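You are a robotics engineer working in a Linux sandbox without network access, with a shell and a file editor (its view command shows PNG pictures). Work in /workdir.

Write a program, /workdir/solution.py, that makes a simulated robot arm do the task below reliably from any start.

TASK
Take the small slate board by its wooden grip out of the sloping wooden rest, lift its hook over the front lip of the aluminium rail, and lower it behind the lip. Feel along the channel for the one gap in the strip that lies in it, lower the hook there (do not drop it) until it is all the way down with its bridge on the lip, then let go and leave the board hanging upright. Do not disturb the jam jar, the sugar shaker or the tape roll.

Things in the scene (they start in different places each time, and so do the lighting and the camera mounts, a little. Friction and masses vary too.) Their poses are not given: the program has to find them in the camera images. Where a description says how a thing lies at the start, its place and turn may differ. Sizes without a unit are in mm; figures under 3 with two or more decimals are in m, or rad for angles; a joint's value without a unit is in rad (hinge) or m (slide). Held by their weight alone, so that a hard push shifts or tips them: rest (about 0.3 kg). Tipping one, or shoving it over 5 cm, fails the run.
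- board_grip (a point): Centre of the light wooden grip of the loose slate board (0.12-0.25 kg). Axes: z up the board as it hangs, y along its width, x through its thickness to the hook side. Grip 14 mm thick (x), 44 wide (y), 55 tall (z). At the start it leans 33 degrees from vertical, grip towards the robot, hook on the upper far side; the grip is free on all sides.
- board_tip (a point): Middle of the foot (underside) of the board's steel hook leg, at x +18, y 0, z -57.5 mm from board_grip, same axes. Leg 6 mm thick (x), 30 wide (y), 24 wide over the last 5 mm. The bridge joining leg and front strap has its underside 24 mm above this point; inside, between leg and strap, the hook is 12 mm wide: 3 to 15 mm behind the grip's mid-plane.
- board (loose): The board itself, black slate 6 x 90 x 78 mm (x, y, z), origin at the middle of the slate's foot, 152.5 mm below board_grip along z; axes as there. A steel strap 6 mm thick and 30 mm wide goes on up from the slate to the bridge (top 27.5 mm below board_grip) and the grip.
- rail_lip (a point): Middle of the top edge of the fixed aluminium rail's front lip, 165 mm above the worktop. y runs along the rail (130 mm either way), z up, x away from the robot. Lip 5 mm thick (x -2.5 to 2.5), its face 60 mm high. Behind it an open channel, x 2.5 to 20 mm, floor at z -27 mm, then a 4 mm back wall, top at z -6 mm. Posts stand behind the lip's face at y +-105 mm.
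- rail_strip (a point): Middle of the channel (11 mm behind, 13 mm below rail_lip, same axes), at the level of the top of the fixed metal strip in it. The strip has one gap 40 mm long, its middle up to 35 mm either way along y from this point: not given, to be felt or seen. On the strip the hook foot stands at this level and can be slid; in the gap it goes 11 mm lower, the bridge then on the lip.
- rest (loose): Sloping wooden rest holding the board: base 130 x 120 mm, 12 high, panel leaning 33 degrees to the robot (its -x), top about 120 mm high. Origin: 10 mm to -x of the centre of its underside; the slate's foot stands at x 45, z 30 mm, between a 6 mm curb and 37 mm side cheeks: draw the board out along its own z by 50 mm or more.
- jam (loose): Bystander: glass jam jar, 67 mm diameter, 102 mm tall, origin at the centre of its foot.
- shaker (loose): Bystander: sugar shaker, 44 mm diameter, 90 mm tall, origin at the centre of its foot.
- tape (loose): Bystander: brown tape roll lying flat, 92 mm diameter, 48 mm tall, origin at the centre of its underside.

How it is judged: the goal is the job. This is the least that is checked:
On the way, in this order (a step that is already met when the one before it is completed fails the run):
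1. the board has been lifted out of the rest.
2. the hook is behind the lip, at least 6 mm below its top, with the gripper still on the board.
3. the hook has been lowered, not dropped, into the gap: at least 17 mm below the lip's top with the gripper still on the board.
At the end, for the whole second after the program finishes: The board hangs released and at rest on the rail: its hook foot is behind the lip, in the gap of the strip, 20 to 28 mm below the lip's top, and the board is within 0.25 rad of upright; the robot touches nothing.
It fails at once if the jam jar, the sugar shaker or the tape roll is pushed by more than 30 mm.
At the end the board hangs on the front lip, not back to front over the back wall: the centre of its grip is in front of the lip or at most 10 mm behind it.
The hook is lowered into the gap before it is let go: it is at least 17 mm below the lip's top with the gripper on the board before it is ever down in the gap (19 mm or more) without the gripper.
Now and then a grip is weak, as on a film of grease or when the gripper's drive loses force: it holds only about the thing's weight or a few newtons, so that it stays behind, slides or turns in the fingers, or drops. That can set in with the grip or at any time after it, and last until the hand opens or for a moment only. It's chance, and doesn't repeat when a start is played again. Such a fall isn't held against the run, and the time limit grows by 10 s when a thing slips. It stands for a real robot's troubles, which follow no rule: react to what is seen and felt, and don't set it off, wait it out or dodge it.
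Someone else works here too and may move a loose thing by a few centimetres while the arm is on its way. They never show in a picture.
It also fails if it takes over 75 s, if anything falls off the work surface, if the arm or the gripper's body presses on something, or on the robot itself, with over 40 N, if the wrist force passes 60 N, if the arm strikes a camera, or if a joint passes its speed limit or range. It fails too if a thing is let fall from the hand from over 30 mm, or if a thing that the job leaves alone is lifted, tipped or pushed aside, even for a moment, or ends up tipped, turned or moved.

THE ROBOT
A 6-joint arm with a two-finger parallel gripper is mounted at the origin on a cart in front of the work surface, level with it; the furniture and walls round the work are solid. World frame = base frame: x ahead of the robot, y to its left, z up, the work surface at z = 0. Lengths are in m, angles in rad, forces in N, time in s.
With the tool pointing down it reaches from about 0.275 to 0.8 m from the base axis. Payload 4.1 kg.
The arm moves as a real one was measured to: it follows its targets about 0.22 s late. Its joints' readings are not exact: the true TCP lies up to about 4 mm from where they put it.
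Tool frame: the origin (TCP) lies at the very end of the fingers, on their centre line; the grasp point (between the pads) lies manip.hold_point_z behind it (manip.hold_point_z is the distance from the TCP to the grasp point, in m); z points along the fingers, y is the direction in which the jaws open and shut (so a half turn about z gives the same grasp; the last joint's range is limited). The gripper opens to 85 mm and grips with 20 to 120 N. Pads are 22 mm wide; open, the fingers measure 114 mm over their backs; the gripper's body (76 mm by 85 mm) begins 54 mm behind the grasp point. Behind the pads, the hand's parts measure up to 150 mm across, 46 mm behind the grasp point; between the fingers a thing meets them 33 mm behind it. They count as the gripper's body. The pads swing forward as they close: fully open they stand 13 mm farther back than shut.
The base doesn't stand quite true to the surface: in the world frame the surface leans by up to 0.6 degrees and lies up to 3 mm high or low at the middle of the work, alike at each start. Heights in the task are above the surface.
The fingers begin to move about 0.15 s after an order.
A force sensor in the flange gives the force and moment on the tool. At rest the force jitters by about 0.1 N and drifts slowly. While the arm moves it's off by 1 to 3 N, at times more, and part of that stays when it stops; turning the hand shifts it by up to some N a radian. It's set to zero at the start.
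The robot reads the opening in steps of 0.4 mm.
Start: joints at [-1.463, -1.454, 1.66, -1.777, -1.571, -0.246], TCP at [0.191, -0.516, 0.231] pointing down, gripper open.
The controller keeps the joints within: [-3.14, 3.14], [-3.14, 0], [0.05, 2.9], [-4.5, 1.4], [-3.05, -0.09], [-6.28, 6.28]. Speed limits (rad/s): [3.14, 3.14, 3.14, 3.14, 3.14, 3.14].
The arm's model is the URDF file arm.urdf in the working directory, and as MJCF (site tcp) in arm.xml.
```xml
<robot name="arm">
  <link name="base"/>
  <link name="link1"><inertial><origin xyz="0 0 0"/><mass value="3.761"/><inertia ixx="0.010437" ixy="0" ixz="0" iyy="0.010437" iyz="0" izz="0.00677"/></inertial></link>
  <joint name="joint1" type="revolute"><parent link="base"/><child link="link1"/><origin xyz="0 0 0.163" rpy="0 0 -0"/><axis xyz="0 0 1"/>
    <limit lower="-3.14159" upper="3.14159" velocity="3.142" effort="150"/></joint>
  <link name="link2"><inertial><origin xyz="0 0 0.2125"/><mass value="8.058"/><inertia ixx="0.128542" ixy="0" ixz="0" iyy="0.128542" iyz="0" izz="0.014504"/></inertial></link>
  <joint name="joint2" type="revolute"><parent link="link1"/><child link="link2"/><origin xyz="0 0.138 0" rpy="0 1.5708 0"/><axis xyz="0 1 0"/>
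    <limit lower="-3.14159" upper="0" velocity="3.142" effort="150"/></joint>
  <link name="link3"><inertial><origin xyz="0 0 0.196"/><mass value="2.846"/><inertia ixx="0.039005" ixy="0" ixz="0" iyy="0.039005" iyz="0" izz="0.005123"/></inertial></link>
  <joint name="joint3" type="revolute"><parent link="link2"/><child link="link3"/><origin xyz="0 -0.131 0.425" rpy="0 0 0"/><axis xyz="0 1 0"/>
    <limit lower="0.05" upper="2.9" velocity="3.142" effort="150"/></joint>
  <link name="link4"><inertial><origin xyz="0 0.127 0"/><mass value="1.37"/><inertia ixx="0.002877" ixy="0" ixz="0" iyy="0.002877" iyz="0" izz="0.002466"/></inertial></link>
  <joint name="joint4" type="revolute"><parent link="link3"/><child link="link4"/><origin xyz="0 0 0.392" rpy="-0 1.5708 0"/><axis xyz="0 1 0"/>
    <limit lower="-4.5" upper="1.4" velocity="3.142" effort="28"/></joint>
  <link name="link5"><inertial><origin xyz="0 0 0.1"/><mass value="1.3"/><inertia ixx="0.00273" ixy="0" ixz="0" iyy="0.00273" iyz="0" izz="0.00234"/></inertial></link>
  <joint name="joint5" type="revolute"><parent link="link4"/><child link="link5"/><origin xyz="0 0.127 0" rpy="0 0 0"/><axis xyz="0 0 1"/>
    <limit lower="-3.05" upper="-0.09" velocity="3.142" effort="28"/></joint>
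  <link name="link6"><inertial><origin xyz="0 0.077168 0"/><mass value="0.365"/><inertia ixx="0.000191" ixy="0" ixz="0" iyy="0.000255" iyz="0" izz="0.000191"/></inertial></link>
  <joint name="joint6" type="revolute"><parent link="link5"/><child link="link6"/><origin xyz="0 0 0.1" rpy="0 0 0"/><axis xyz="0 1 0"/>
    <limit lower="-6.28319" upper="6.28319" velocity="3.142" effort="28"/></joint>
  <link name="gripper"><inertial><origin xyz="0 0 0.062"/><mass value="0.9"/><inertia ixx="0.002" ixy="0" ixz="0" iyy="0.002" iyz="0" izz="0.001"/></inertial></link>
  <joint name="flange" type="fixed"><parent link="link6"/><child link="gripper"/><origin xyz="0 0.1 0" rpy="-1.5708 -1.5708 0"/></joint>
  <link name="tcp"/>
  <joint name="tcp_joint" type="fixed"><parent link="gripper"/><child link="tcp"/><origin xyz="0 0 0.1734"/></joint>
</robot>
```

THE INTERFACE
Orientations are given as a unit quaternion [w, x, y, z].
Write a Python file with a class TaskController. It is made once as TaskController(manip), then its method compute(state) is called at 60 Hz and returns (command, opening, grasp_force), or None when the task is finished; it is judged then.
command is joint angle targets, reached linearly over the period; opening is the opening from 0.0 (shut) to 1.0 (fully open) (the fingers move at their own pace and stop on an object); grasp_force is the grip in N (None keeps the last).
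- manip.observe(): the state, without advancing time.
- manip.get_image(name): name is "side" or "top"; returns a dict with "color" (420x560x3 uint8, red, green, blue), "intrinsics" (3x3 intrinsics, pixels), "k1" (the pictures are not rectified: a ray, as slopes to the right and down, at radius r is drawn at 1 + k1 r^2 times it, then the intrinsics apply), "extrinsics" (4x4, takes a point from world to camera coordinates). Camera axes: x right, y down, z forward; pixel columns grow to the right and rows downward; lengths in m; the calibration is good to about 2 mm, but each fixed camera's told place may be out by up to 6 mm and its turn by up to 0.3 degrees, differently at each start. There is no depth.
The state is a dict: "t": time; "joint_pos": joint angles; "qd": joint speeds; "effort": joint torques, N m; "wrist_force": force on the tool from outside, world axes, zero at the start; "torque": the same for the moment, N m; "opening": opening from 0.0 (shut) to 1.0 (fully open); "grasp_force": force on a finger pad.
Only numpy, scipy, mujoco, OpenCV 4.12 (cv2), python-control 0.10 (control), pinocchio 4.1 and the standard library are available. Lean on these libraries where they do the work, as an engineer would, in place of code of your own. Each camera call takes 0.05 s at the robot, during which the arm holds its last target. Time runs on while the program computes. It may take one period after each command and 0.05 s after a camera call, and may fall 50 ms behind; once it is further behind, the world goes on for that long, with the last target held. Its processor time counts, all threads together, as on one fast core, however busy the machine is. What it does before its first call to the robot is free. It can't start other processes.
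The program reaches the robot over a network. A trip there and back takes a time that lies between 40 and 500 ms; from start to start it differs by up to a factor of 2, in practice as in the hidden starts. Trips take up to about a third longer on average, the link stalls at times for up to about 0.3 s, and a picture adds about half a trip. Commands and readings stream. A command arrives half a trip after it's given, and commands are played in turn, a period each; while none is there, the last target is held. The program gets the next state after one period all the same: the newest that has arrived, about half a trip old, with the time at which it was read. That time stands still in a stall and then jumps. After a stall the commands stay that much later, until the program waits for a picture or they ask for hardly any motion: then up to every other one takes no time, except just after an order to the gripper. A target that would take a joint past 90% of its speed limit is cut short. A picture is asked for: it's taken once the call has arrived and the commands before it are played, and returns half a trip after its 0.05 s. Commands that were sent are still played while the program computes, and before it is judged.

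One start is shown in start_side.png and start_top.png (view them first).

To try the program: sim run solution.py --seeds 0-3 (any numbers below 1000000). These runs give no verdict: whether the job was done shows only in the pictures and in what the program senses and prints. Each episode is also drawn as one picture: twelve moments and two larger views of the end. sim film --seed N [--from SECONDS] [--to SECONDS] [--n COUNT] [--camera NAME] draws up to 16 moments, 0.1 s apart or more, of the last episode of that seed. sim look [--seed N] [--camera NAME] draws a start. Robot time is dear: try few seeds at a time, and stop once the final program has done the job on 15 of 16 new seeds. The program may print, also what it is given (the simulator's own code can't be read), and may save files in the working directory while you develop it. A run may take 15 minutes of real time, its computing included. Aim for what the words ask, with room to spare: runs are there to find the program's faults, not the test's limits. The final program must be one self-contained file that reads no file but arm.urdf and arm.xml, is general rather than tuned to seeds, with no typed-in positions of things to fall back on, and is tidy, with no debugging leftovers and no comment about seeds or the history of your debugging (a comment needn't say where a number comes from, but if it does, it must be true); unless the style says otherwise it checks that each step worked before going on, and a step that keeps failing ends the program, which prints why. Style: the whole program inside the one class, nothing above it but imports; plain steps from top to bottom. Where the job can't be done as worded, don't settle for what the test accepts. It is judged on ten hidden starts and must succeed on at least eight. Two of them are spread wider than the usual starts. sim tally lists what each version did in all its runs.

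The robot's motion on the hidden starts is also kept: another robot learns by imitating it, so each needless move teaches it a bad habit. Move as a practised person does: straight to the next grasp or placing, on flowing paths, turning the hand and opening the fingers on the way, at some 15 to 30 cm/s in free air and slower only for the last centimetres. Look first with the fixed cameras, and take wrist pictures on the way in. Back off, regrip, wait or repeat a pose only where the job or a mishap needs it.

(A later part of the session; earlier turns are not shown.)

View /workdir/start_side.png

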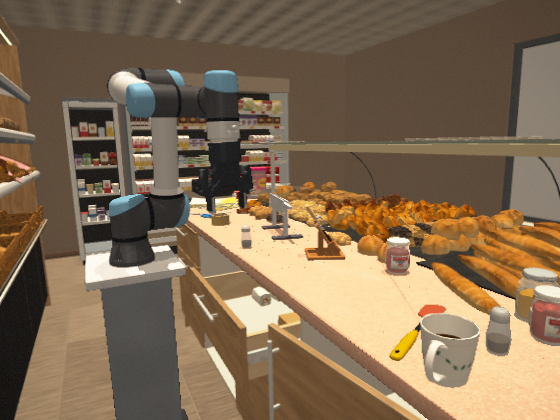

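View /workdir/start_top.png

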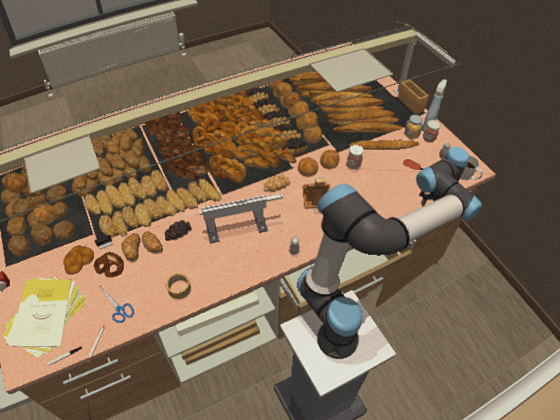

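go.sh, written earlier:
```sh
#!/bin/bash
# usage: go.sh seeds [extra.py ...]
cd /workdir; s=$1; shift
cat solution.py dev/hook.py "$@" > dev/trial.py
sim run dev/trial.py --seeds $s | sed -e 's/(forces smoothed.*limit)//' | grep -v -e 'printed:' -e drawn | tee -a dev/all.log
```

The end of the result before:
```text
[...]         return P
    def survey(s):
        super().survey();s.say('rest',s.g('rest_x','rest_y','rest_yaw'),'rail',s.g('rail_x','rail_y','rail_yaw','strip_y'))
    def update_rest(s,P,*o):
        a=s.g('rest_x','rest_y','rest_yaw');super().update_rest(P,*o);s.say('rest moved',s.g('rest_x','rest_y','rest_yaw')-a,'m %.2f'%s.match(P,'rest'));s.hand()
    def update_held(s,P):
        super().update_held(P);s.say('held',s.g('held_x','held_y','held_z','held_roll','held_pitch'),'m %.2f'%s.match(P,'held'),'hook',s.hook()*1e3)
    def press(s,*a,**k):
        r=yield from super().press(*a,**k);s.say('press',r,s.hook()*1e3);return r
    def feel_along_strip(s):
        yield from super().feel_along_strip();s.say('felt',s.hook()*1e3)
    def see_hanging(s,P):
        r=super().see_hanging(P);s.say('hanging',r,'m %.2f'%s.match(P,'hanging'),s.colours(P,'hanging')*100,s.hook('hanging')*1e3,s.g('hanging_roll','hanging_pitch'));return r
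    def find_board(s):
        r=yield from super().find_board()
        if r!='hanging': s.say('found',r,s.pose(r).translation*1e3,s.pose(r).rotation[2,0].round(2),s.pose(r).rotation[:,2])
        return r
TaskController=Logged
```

```bash
cd /workdir && cat dev/inject.py; cat /tmp/c.py; tail -30 dev/all.log
```

```text
class Inject(Logged):
    n=0
    def survey(s):
        super().survey()
        k=min(CASES,key=lambda x:abs(x-s.g('rest_x')[0]));s.case=CASES[k];print('CASE',s.case);c=s.case
        if c[0]=='gap': s.mean[s.dofs('strip_y')]+=c[1]
        if c[0]=='moved': s.mean[s.dofs('rest_x','rest_y','rest_yaw')]+=c[1]
        s.hand()
    def check_draw(s):
        s.n+=1
        if s.case[0]=='weak' and s.n==s.case[1]: raise s.Mishap('pretend weak')
        if s.case[0]=='slide':
            if s.n==130: s.opening=.18
            if s.n==130+s.case[1]: s.opening=0
        if s.case[0] not in('slide',): super().check_draw()
    def lower_into_gap(s):
        if s.case[0]=='onstrip':
            s.case=('',);s.update_held(s.look('side','top'));y=-.03 if s.g('strip_y')[0]>0 else .03
            yield from s.move_hook((s.CHANNEL,y,-.02,.1),(s.CHANNEL,y,-.005,.05));yield from s.press(s.hooked(s.CHANNEL,0,.013),s.gap());return
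        yield from super().lower_into_gap()
    def carry_to_rail(s):
        if s.case[0]=='lay':
            x,y,yaw,lean=s.case[1];s.case=('',);foot=s.frame(s.FOOT);st=s.hand()*s.in_hand()*foot;e=s.frame((x,y,.004),(0,lean,yaw))
            yield from s.glide([(st*s.frame((.004,0,.075)),.15),(s.raised(st*s.frame((.004,0,.1)),.08),.2),(s.raised(e,.2),.2),(e,.08)],s.in_hand()*foot);yield from s.wait(.4)
            s.holding=False;s.opening=1;yield from s.wait(.7);yield from s.glide([(s.hand()*s.frame((0,0,-.07)),.1)]);yield from s.glide([(s.raised(s.hand(),.1),.2)]);s.last_slate=e.translation;s.width=0;raise s.Mishap('laid down')
        yield from super().carry_to_rail()
    def plan_recovery(s):
        r=super().plan_recovery();s.say('plan',r[0],r[1].translation*1e3,r[2],s.g('shaker_x','shaker_y','jam_x','jam_y'));return r
    def grip(s,p,w):
        try: yield from super().grip(p,w)
        finally: s.say('grip',p,round(s.state['opening']*85,1))
TaskController=Inject
CASES={480:('lay',(.58,-.08,.8,-.7)),508.5:('lay',(.60,.03,-.1,-.7)),567.2:('lay',(.6,-.2,0,-.7))}
     28.4 hanging False m 0.12 [ 0.  90.2 29.4] [ 10.4 -46.7   5.4] [ 80.  -11.9]
     28.4 rest moved [-0.8 -0.9  4.5] m 0.65
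     30.8 hanging False m 0.12 [ 0.  90.2 29.4] [ 10.4 -46.3   5.5] [ 78.6 -11.3]
     30.8 rest moved [ 0.   0.8 -5.1] m 0.62
     30.8 found resting [ 445.6 -313.4  158.7] 0.54 [-0.5  0.2  0.8]
     32.6 rest moved [0.3 0.4 4. ] m 0.67
     34.1 grip resting 13.3
     37.8 held [ 0.1  0.6  1.7 -0.7 -0. ] m 0.42 hook [  6.8 -25.3 -44.8]
     40.9 press True [ 9.6  0.2 20.7]
     42.3 hanging True m 0.41 [ 99.7 100.   12.4] [10.5  0.  23.5] [  3.8 -42.8]
    The board hangs in the gap.
    dev/data/run_18843878713.pkl
seed 39: ran (18.12 s, 0.7 s of it while the program computed)
  peaks : {'wrist_N': 10.61, 'joint_speed': 0.33}
      0.3 rest [ 508.5 -165.1 -407. ] rail [507.6 302.   98.3 -19. ]
    CASE ('lay', (0.6, 0.03, -0.1, -0.7))
      3.4 rest moved [ 0.1 -0.6 -1.7] m 0.53
      5.0 grip resting 13.3
    Mishap: the board slipped out of the fingers.
      6.9 hanging False m 0.07 [ 0.  89.   8.4] [11.3  4.5 26.4] [-136.   -29.9]
      6.9 rest moved [-0.1  0.2 -0.8] m 0.50
      6.9 found resting [ 473.2 -150.3  158.6] 0.54 [-0.5  0.2  0.8]
      8.7 grip resting 13.3
     12.0 held [-0.  -1.5 -1.8 15.7  0. ] m 0.52 hook [  6.4 -26.2 -40.6]
     15.3 press True [ 9.5  0.1 22.6]
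     16.7 hanging True m 0.43 [100.  100.    4.8] [10.8  1.8 23.4] [ -8.3 -52. ]
    The board hangs in the gap.
    WEAK 5.2-5.7 32
    dev/data/run_18805171282.pkl
3 run
```

```bash
cd /workdir && echo "CASES={500:('gap',0.022)}" > /tmp/c.py && dev/go.sh 40-41 dev/inject.py /tmp/c.py
```

```text
seed 40: ran (22.85 s, 0.79 s of it while the program computed)
  peaks : {'wrist_N': 21.19, 'joint_speed': 0.35}
      0.3 rest [ 538.2 -285.4 -560.4] rail [ 515.3  152.2 -233.8  -31.5]
    CASE ('gap', 0.022)
      3.0 rest moved [ 0.8  0.6 -0.4] m 0.66
      4.6 grip resting 13.3
    Mishap: the grip is too weak to carry the board.
      6.9 press False [ 135.3 -414.1   48.2]
      8.2 hanging False m 0.14 [  0.  100.   10.6] [13.5 40.1 30.2] [145.3 -46. ]
      8.2 rest moved [ 1.1 -0.8 -8. ] m 0.62
      8.2 found resting [ 508.6 -265.7  156. ] 0.54 [-0.5  0.3  0.8]
      9.8 grip resting 13.3
     13.2 held [ 0.1 -0.2  0.1 -0.1 -0.1] m 0.44 hook [  7.2 -27.1 -43.9]
     15.7 press True [ 9.8  0.3 13. ]
     16.0 held [ 0.1 -0.1  0.2 -0.2 -0.1] m 0.39 hook [ 9.3  0.  12.6]
     17.1 press True [ 9.4  0.2 12.7]
     18.7 felt [  8.9 -16.3  13.5]
     20.0 press True [  9.5 -19.7  23.7]
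     21.4 hanging True m 0.36 [100.   99.1  13.8] [  9.6 -19.   22.6] [ -1.6 -30.6]
    The board hangs in the gap.
    WEAK 4.9-6.8 118
    dev/data/run_19668559777.pkl
seed 41: ran (22.06 s, 0.95 s of it while the program computed)
  peaks : {'wrist_N': 24.28, 'joint_speed': 0.22}
      0.3 rest [ 616.5 -211.3  192.6] rail [536.3 183.  218.7  -5.1]
    CASE ('gap', 0.022)
      3.2 rest moved [ 0.2  0.  -6. ] m 0.60
      4.7 grip resting 13.3
      8.2 held [ 0.2  0.4 -0.   0.9 -0.1] m 0.47 hook [  7.2 -26.4 -44. ]
     10.7 press True [10.1 -0.1 12.6]
     10.9 held [ 0.2  0.7 -0.   1.5 -0.1] m 0.51 hook [ 9.7 -0.1 12.2]
     12.0 press True [ 9.4 -0.1 12.3]
     17.9 felt [  8.9 -15.5  13.1]
     19.3 press True [  9.7 -18.8  23.3]
     20.6 hanging True m 0.43 [100.   98.9   0. ] [ 10.8 -18.6  23. ] [ -3.4 -47.4]
    The board hangs in the gap.
    dev/data/run_19608059949.pkl
2 run
```

```bash
cd /workdir && md5sum solution.py && sim run solution.py --seeds 100-107 | tee dev/final.log
```

```text
d0d284b1869be8227ea321fab1ebd5e2  solution.py
seed 100: ran (13.85 s, 0.88 s of it while the program computed)
  peaks (forces smoothed over 0.04 s; joint_speed as a share of its limit): {'wrist_N': 7.83, 'joint_speed': 0.24}
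  printed:
    The board hangs in the gap.
seed 101: ran (14.86 s, 1.02 s of it while the program computed)
  peaks (forces smoothed over 0.04 s; joint_speed as a share of its limit): {'wrist_N': 12.02, 'joint_speed': 0.33}
  printed:
    The board hangs in the gap.
seed 102: ran (14.96 s, 1.07 s of it while the program computed)
  peaks (forces smoothed over 0.04 s; joint_speed as a share of its limit): {'wrist_N': 18.1, 'joint_speed': 0.35}
  printed:
    The board hangs in the gap.
seed 103: ran (13.84 s, 0.66 s of it while the program computed)
  peaks (forces smoothed over 0.04 s; joint_speed as a share of its limit): {'wrist_N': 8.68, 'joint_speed': 0.25}
  printed:
    The board hangs in the gap.
seed 104: ran (14.37 s, 0.68 s of it while the program computed)
  peaks (forces smoothed over 0.04 s; joint_speed as a share of its limit): {'wrist_N': 10.09, 'joint_speed': 0.27}
  printed:
    The board hangs in the gap.
seed 105: ran (19.29 s, 0.68 s of it while the program computed)
  peaks (forces smoothed over 0.04 s; joint_speed as a share of its limit): {'wrist_N': 9.0, 'joint_speed': 0.25}
  printed:
    Mishap: the grip is too weak to carry the board.
    The board hangs in the gap.
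seed 106: ran (14.49 s, 0.56 s of it while the program computed)
  peaks (forces smoothed over 0.04 s; joint_speed as a share of its limit): {'wrist_N': 9.57, 'joint_speed': 0.37}
  printed:
    The board hangs in the gap.
seed 107: ran (14.22 s, 0.47 s of it while the program computed)
  peaks (forces smoothed over 0.04 s; joint_speed as a share of its limit): {'wrist_N': 11.64, 'joint_speed': 0.27}
  printed:
    The board hangs in the gap.
seed 100 drawn, picture: /workdir/pics/film_68_100.png
seed 101 drawn, picture: /workdir/pics/film_68_101.png
seed 102 drawn, picture: /workdir/pics/film_68_102.png
seed 103 drawn, picture: /workdir/pics/film_68_103.png
seed 104 drawn, picture: /workdir/pics/film_68_104.png
seed 105 drawn, picture: /workdir/pics/film_68_105.png
seed 106 drawn, picture: /workdir/pics/film_68_106.png
seed 107 drawn, picture: /workdir/pics/film_68_107.png
8 run
```

View /workdir/pics/film_68_105.png

```bash
cd /workdir && python -c "
import cv2;print(cv2.imread('pics/film_68_100.png').shape)"; cat dev/last.py
```

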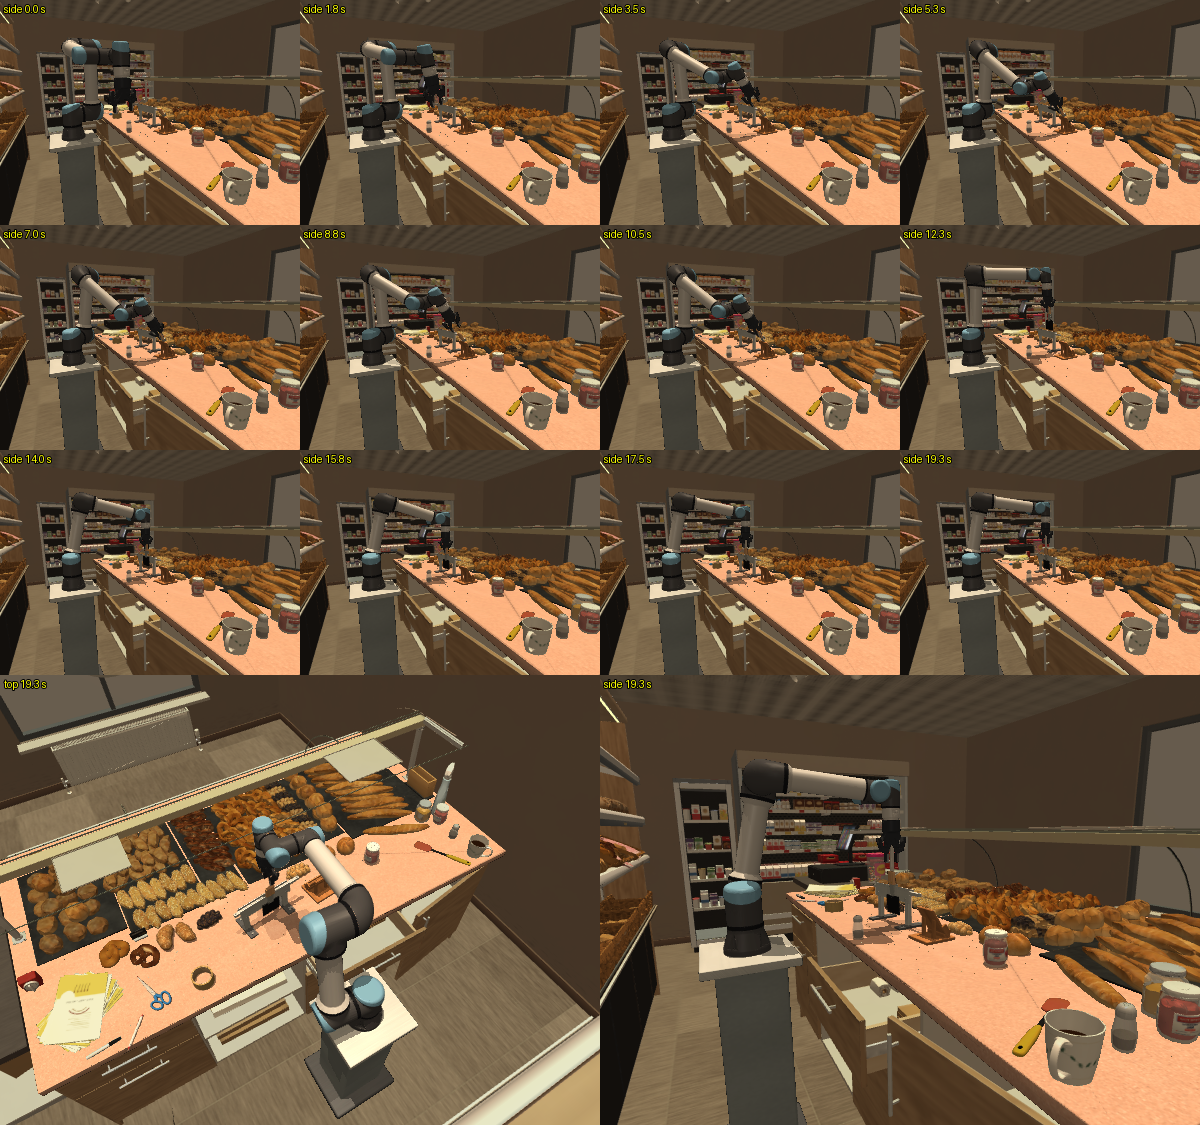

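```text
(1125, 1200, 3)
import sys;sys.path.insert(0,'/workdir/dev')
from common import *
R=[]
for f in sys.argv[1:]:
    L,P=pickle.load(open('dev/data/run_%s.pkl'%f,'rb'));T=[p for p in P if p['camera']=='top'][-3:];S=[p for p in P if p['camera']=='side'][-1]
    row=[cv2.resize(p['color'][140:300,180:380,::-1],None,fx=2.5,fy=2.5,interpolation=cv2.INTER_CUBIC) for p in T]+[cv2.resize(S['color'][150:310,210:370,::-1],None,fx=2.5,fy=2.5,interpolation=cv2.INTER_CUBIC)]
    for a,p in zip(row,T+[S]): cv2.putText(a,'%.1f'%p['t'],(5,20),0,.7,(0,255,0),2)
    R.append(np.hstack(row))
cv2.imwrite('/tmp/a.png',np.vstack(R))
```

```bash
cd /workdir && sim run solution.py --seeds 108-115 | tee -a dev/final.log | sed -e 's/(forces smoothed.*limit)//' | grep -v printed: ; sim tally | tail -3
```

```text
seed 108: ran (14.33 s, 0.45 s of it while the program computed)
  peaks : {'wrist_N': 10.85, 'joint_speed': 0.32}
    The board hangs in the gap.
seed 109: ran (15.29 s, 0.47 s of it while the program computed)
  peaks : {'wrist_N': 19.65, 'joint_speed': 0.27}
    The board hangs in the gap.
seed 110: ran (14.47 s, 0.43 s of it while the program computed)
  peaks : {'wrist_N': 15.05, 'joint_speed': 0.3}
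    The board hangs in the gap.
seed 111: ran (13.47 s, 0.44 s of it while the program computed)
  peaks : {'wrist_N': 18.38, 'joint_speed': 0.28}
    The board hangs in the gap.
seed 112: ran (14.12 s, 0.71 s of it while the program computed)
  peaks : {'wrist_N': 10.58, 'joint_speed': 0.3}
    The board hangs in the gap.
seed 113: ran (13.73 s, 0.48 s of it while the program computed)
  peaks : {'wrist_N': 10.66, 'joint_speed': 0.28}
    The board hangs in the gap.
seed 114: ran (19.57 s, 0.47 s of it while the program computed)
  peaks : {'wrist_N': 14.26, 'joint_speed': 0.25}
    Mishap: the grip is too weak to carry the board.
    The board hangs in the gap.
seed 115: ran (13.6 s, 0.49 s of it while the program computed)
  peaks : {'wrist_N': 15.45, 'joint_speed': 0.34}
    The board hangs in the gap.
seed 108 drawn, picture: /workdir/pics/film_76_108.png
seed 109 drawn, picture: /workdir/pics/film_76_109.png
seed 110 drawn, picture: /workdir/pics/film_76_110.png
seed 111 drawn, picture: /workdir/pics/film_76_111.png
seed 112 drawn, picture: /workdir/pics/film_76_112.png
seed 113 drawn, picture: /workdir/pics/film_76_113.png
seed 114 drawn, picture: /workdir/pics/film_76_114.png
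seed 115 drawn, picture: /workdir/pics/film_76_115.png
8 run
version 10, dev/trial.py: 3 runs, on seeds 36,38-39; peak wrist force 14 N, highest fall 0 mm, largest shift of a thing to be left alone 4 mm
version 11, dev/trial.py: 2 runs, on seeds 40-41; peak wrist force 24 N, highest fall 0 mm, largest shift of a thing to be left alone 2 mm
version 12, solution.py as it stands: 16 runs, on seeds 100-115; peak wrist force 20 N, highest fall 0 mm, largest shift of a thing to be left alone 2 mm
```

```bash
cd /workdir && python - <<'EOF'
import cv2,numpy as np,glob
T=[]
for s in range(100,116):
    im=cv2.imread(sorted(glob.glob(f'pics/film_*_{s}.png'))[-1])
    c=cv2.resize(im[675+150:675+290,190:360],None,fx=2.4,fy=2.4,interpolation=cv2.INTER_CUBIC)
    cv2.putText(c,str(s),(5,22),0,.8,(0,255,0),2);T.append(c)
cv2.imwrite('/tmp/ends.png',np.vstack([np.hstack(T[i:i+4]) for i in range(0,16,4)]))
EOF
md5sum solution.py; grep -n -i -e seed -e debug -e 'open(' -e 'print(' solution.py
```

View /tmp/ends.png

```text
d0d284b1869be8227ea321fab1ebd5e2  solution.py
83:            print(f"Giving up: {reason}.")
103:                print(f"Mishap: {mishap}.")
107:                print("The board hangs in the gap.")
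445:        seed = self.overhead(goal.translation, joints)
446:        jaws = self.hand(seed).rotation.T @ goal.rotation[:, 1]
447:        seed[5] += np.arctan2(-jaws[0], jaws[1])
448:        solved = self.solve(goal, seed, 20)
```

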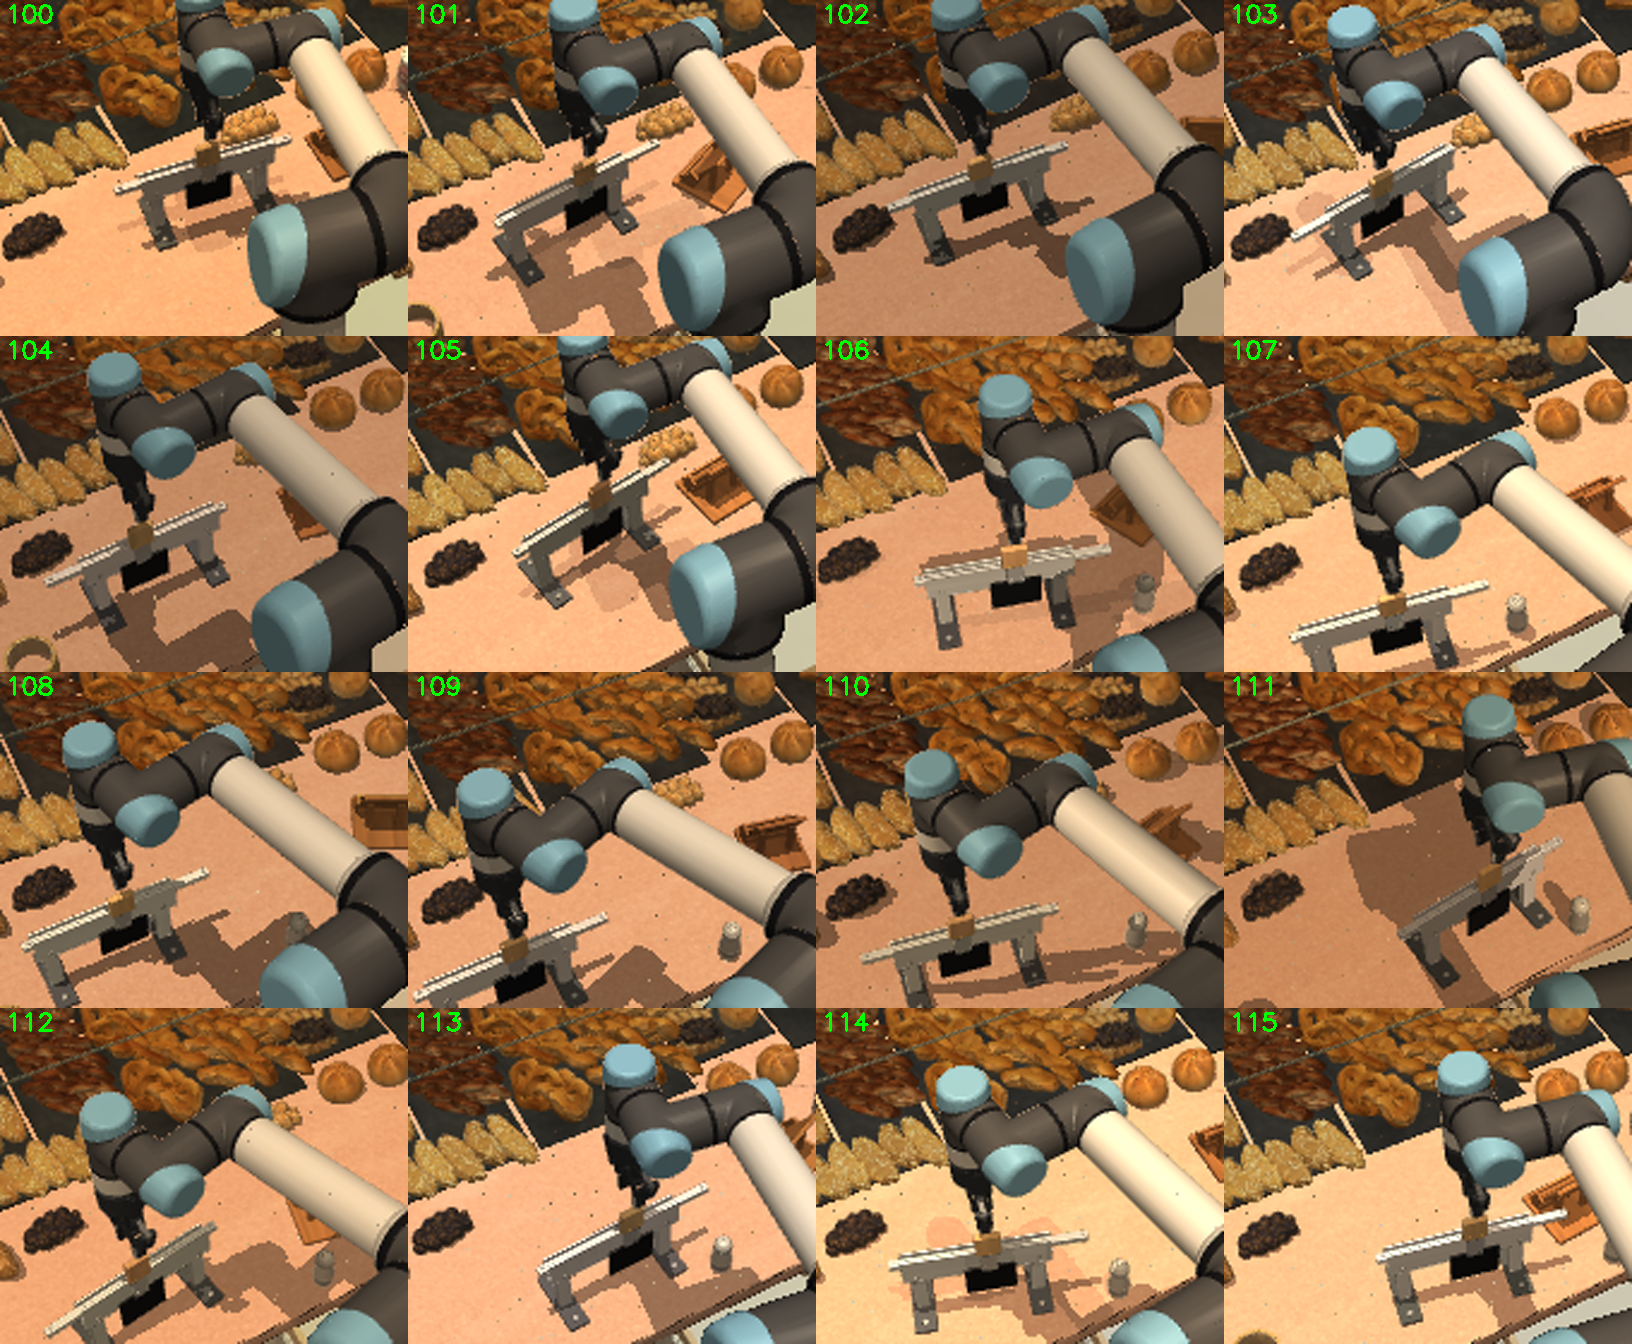

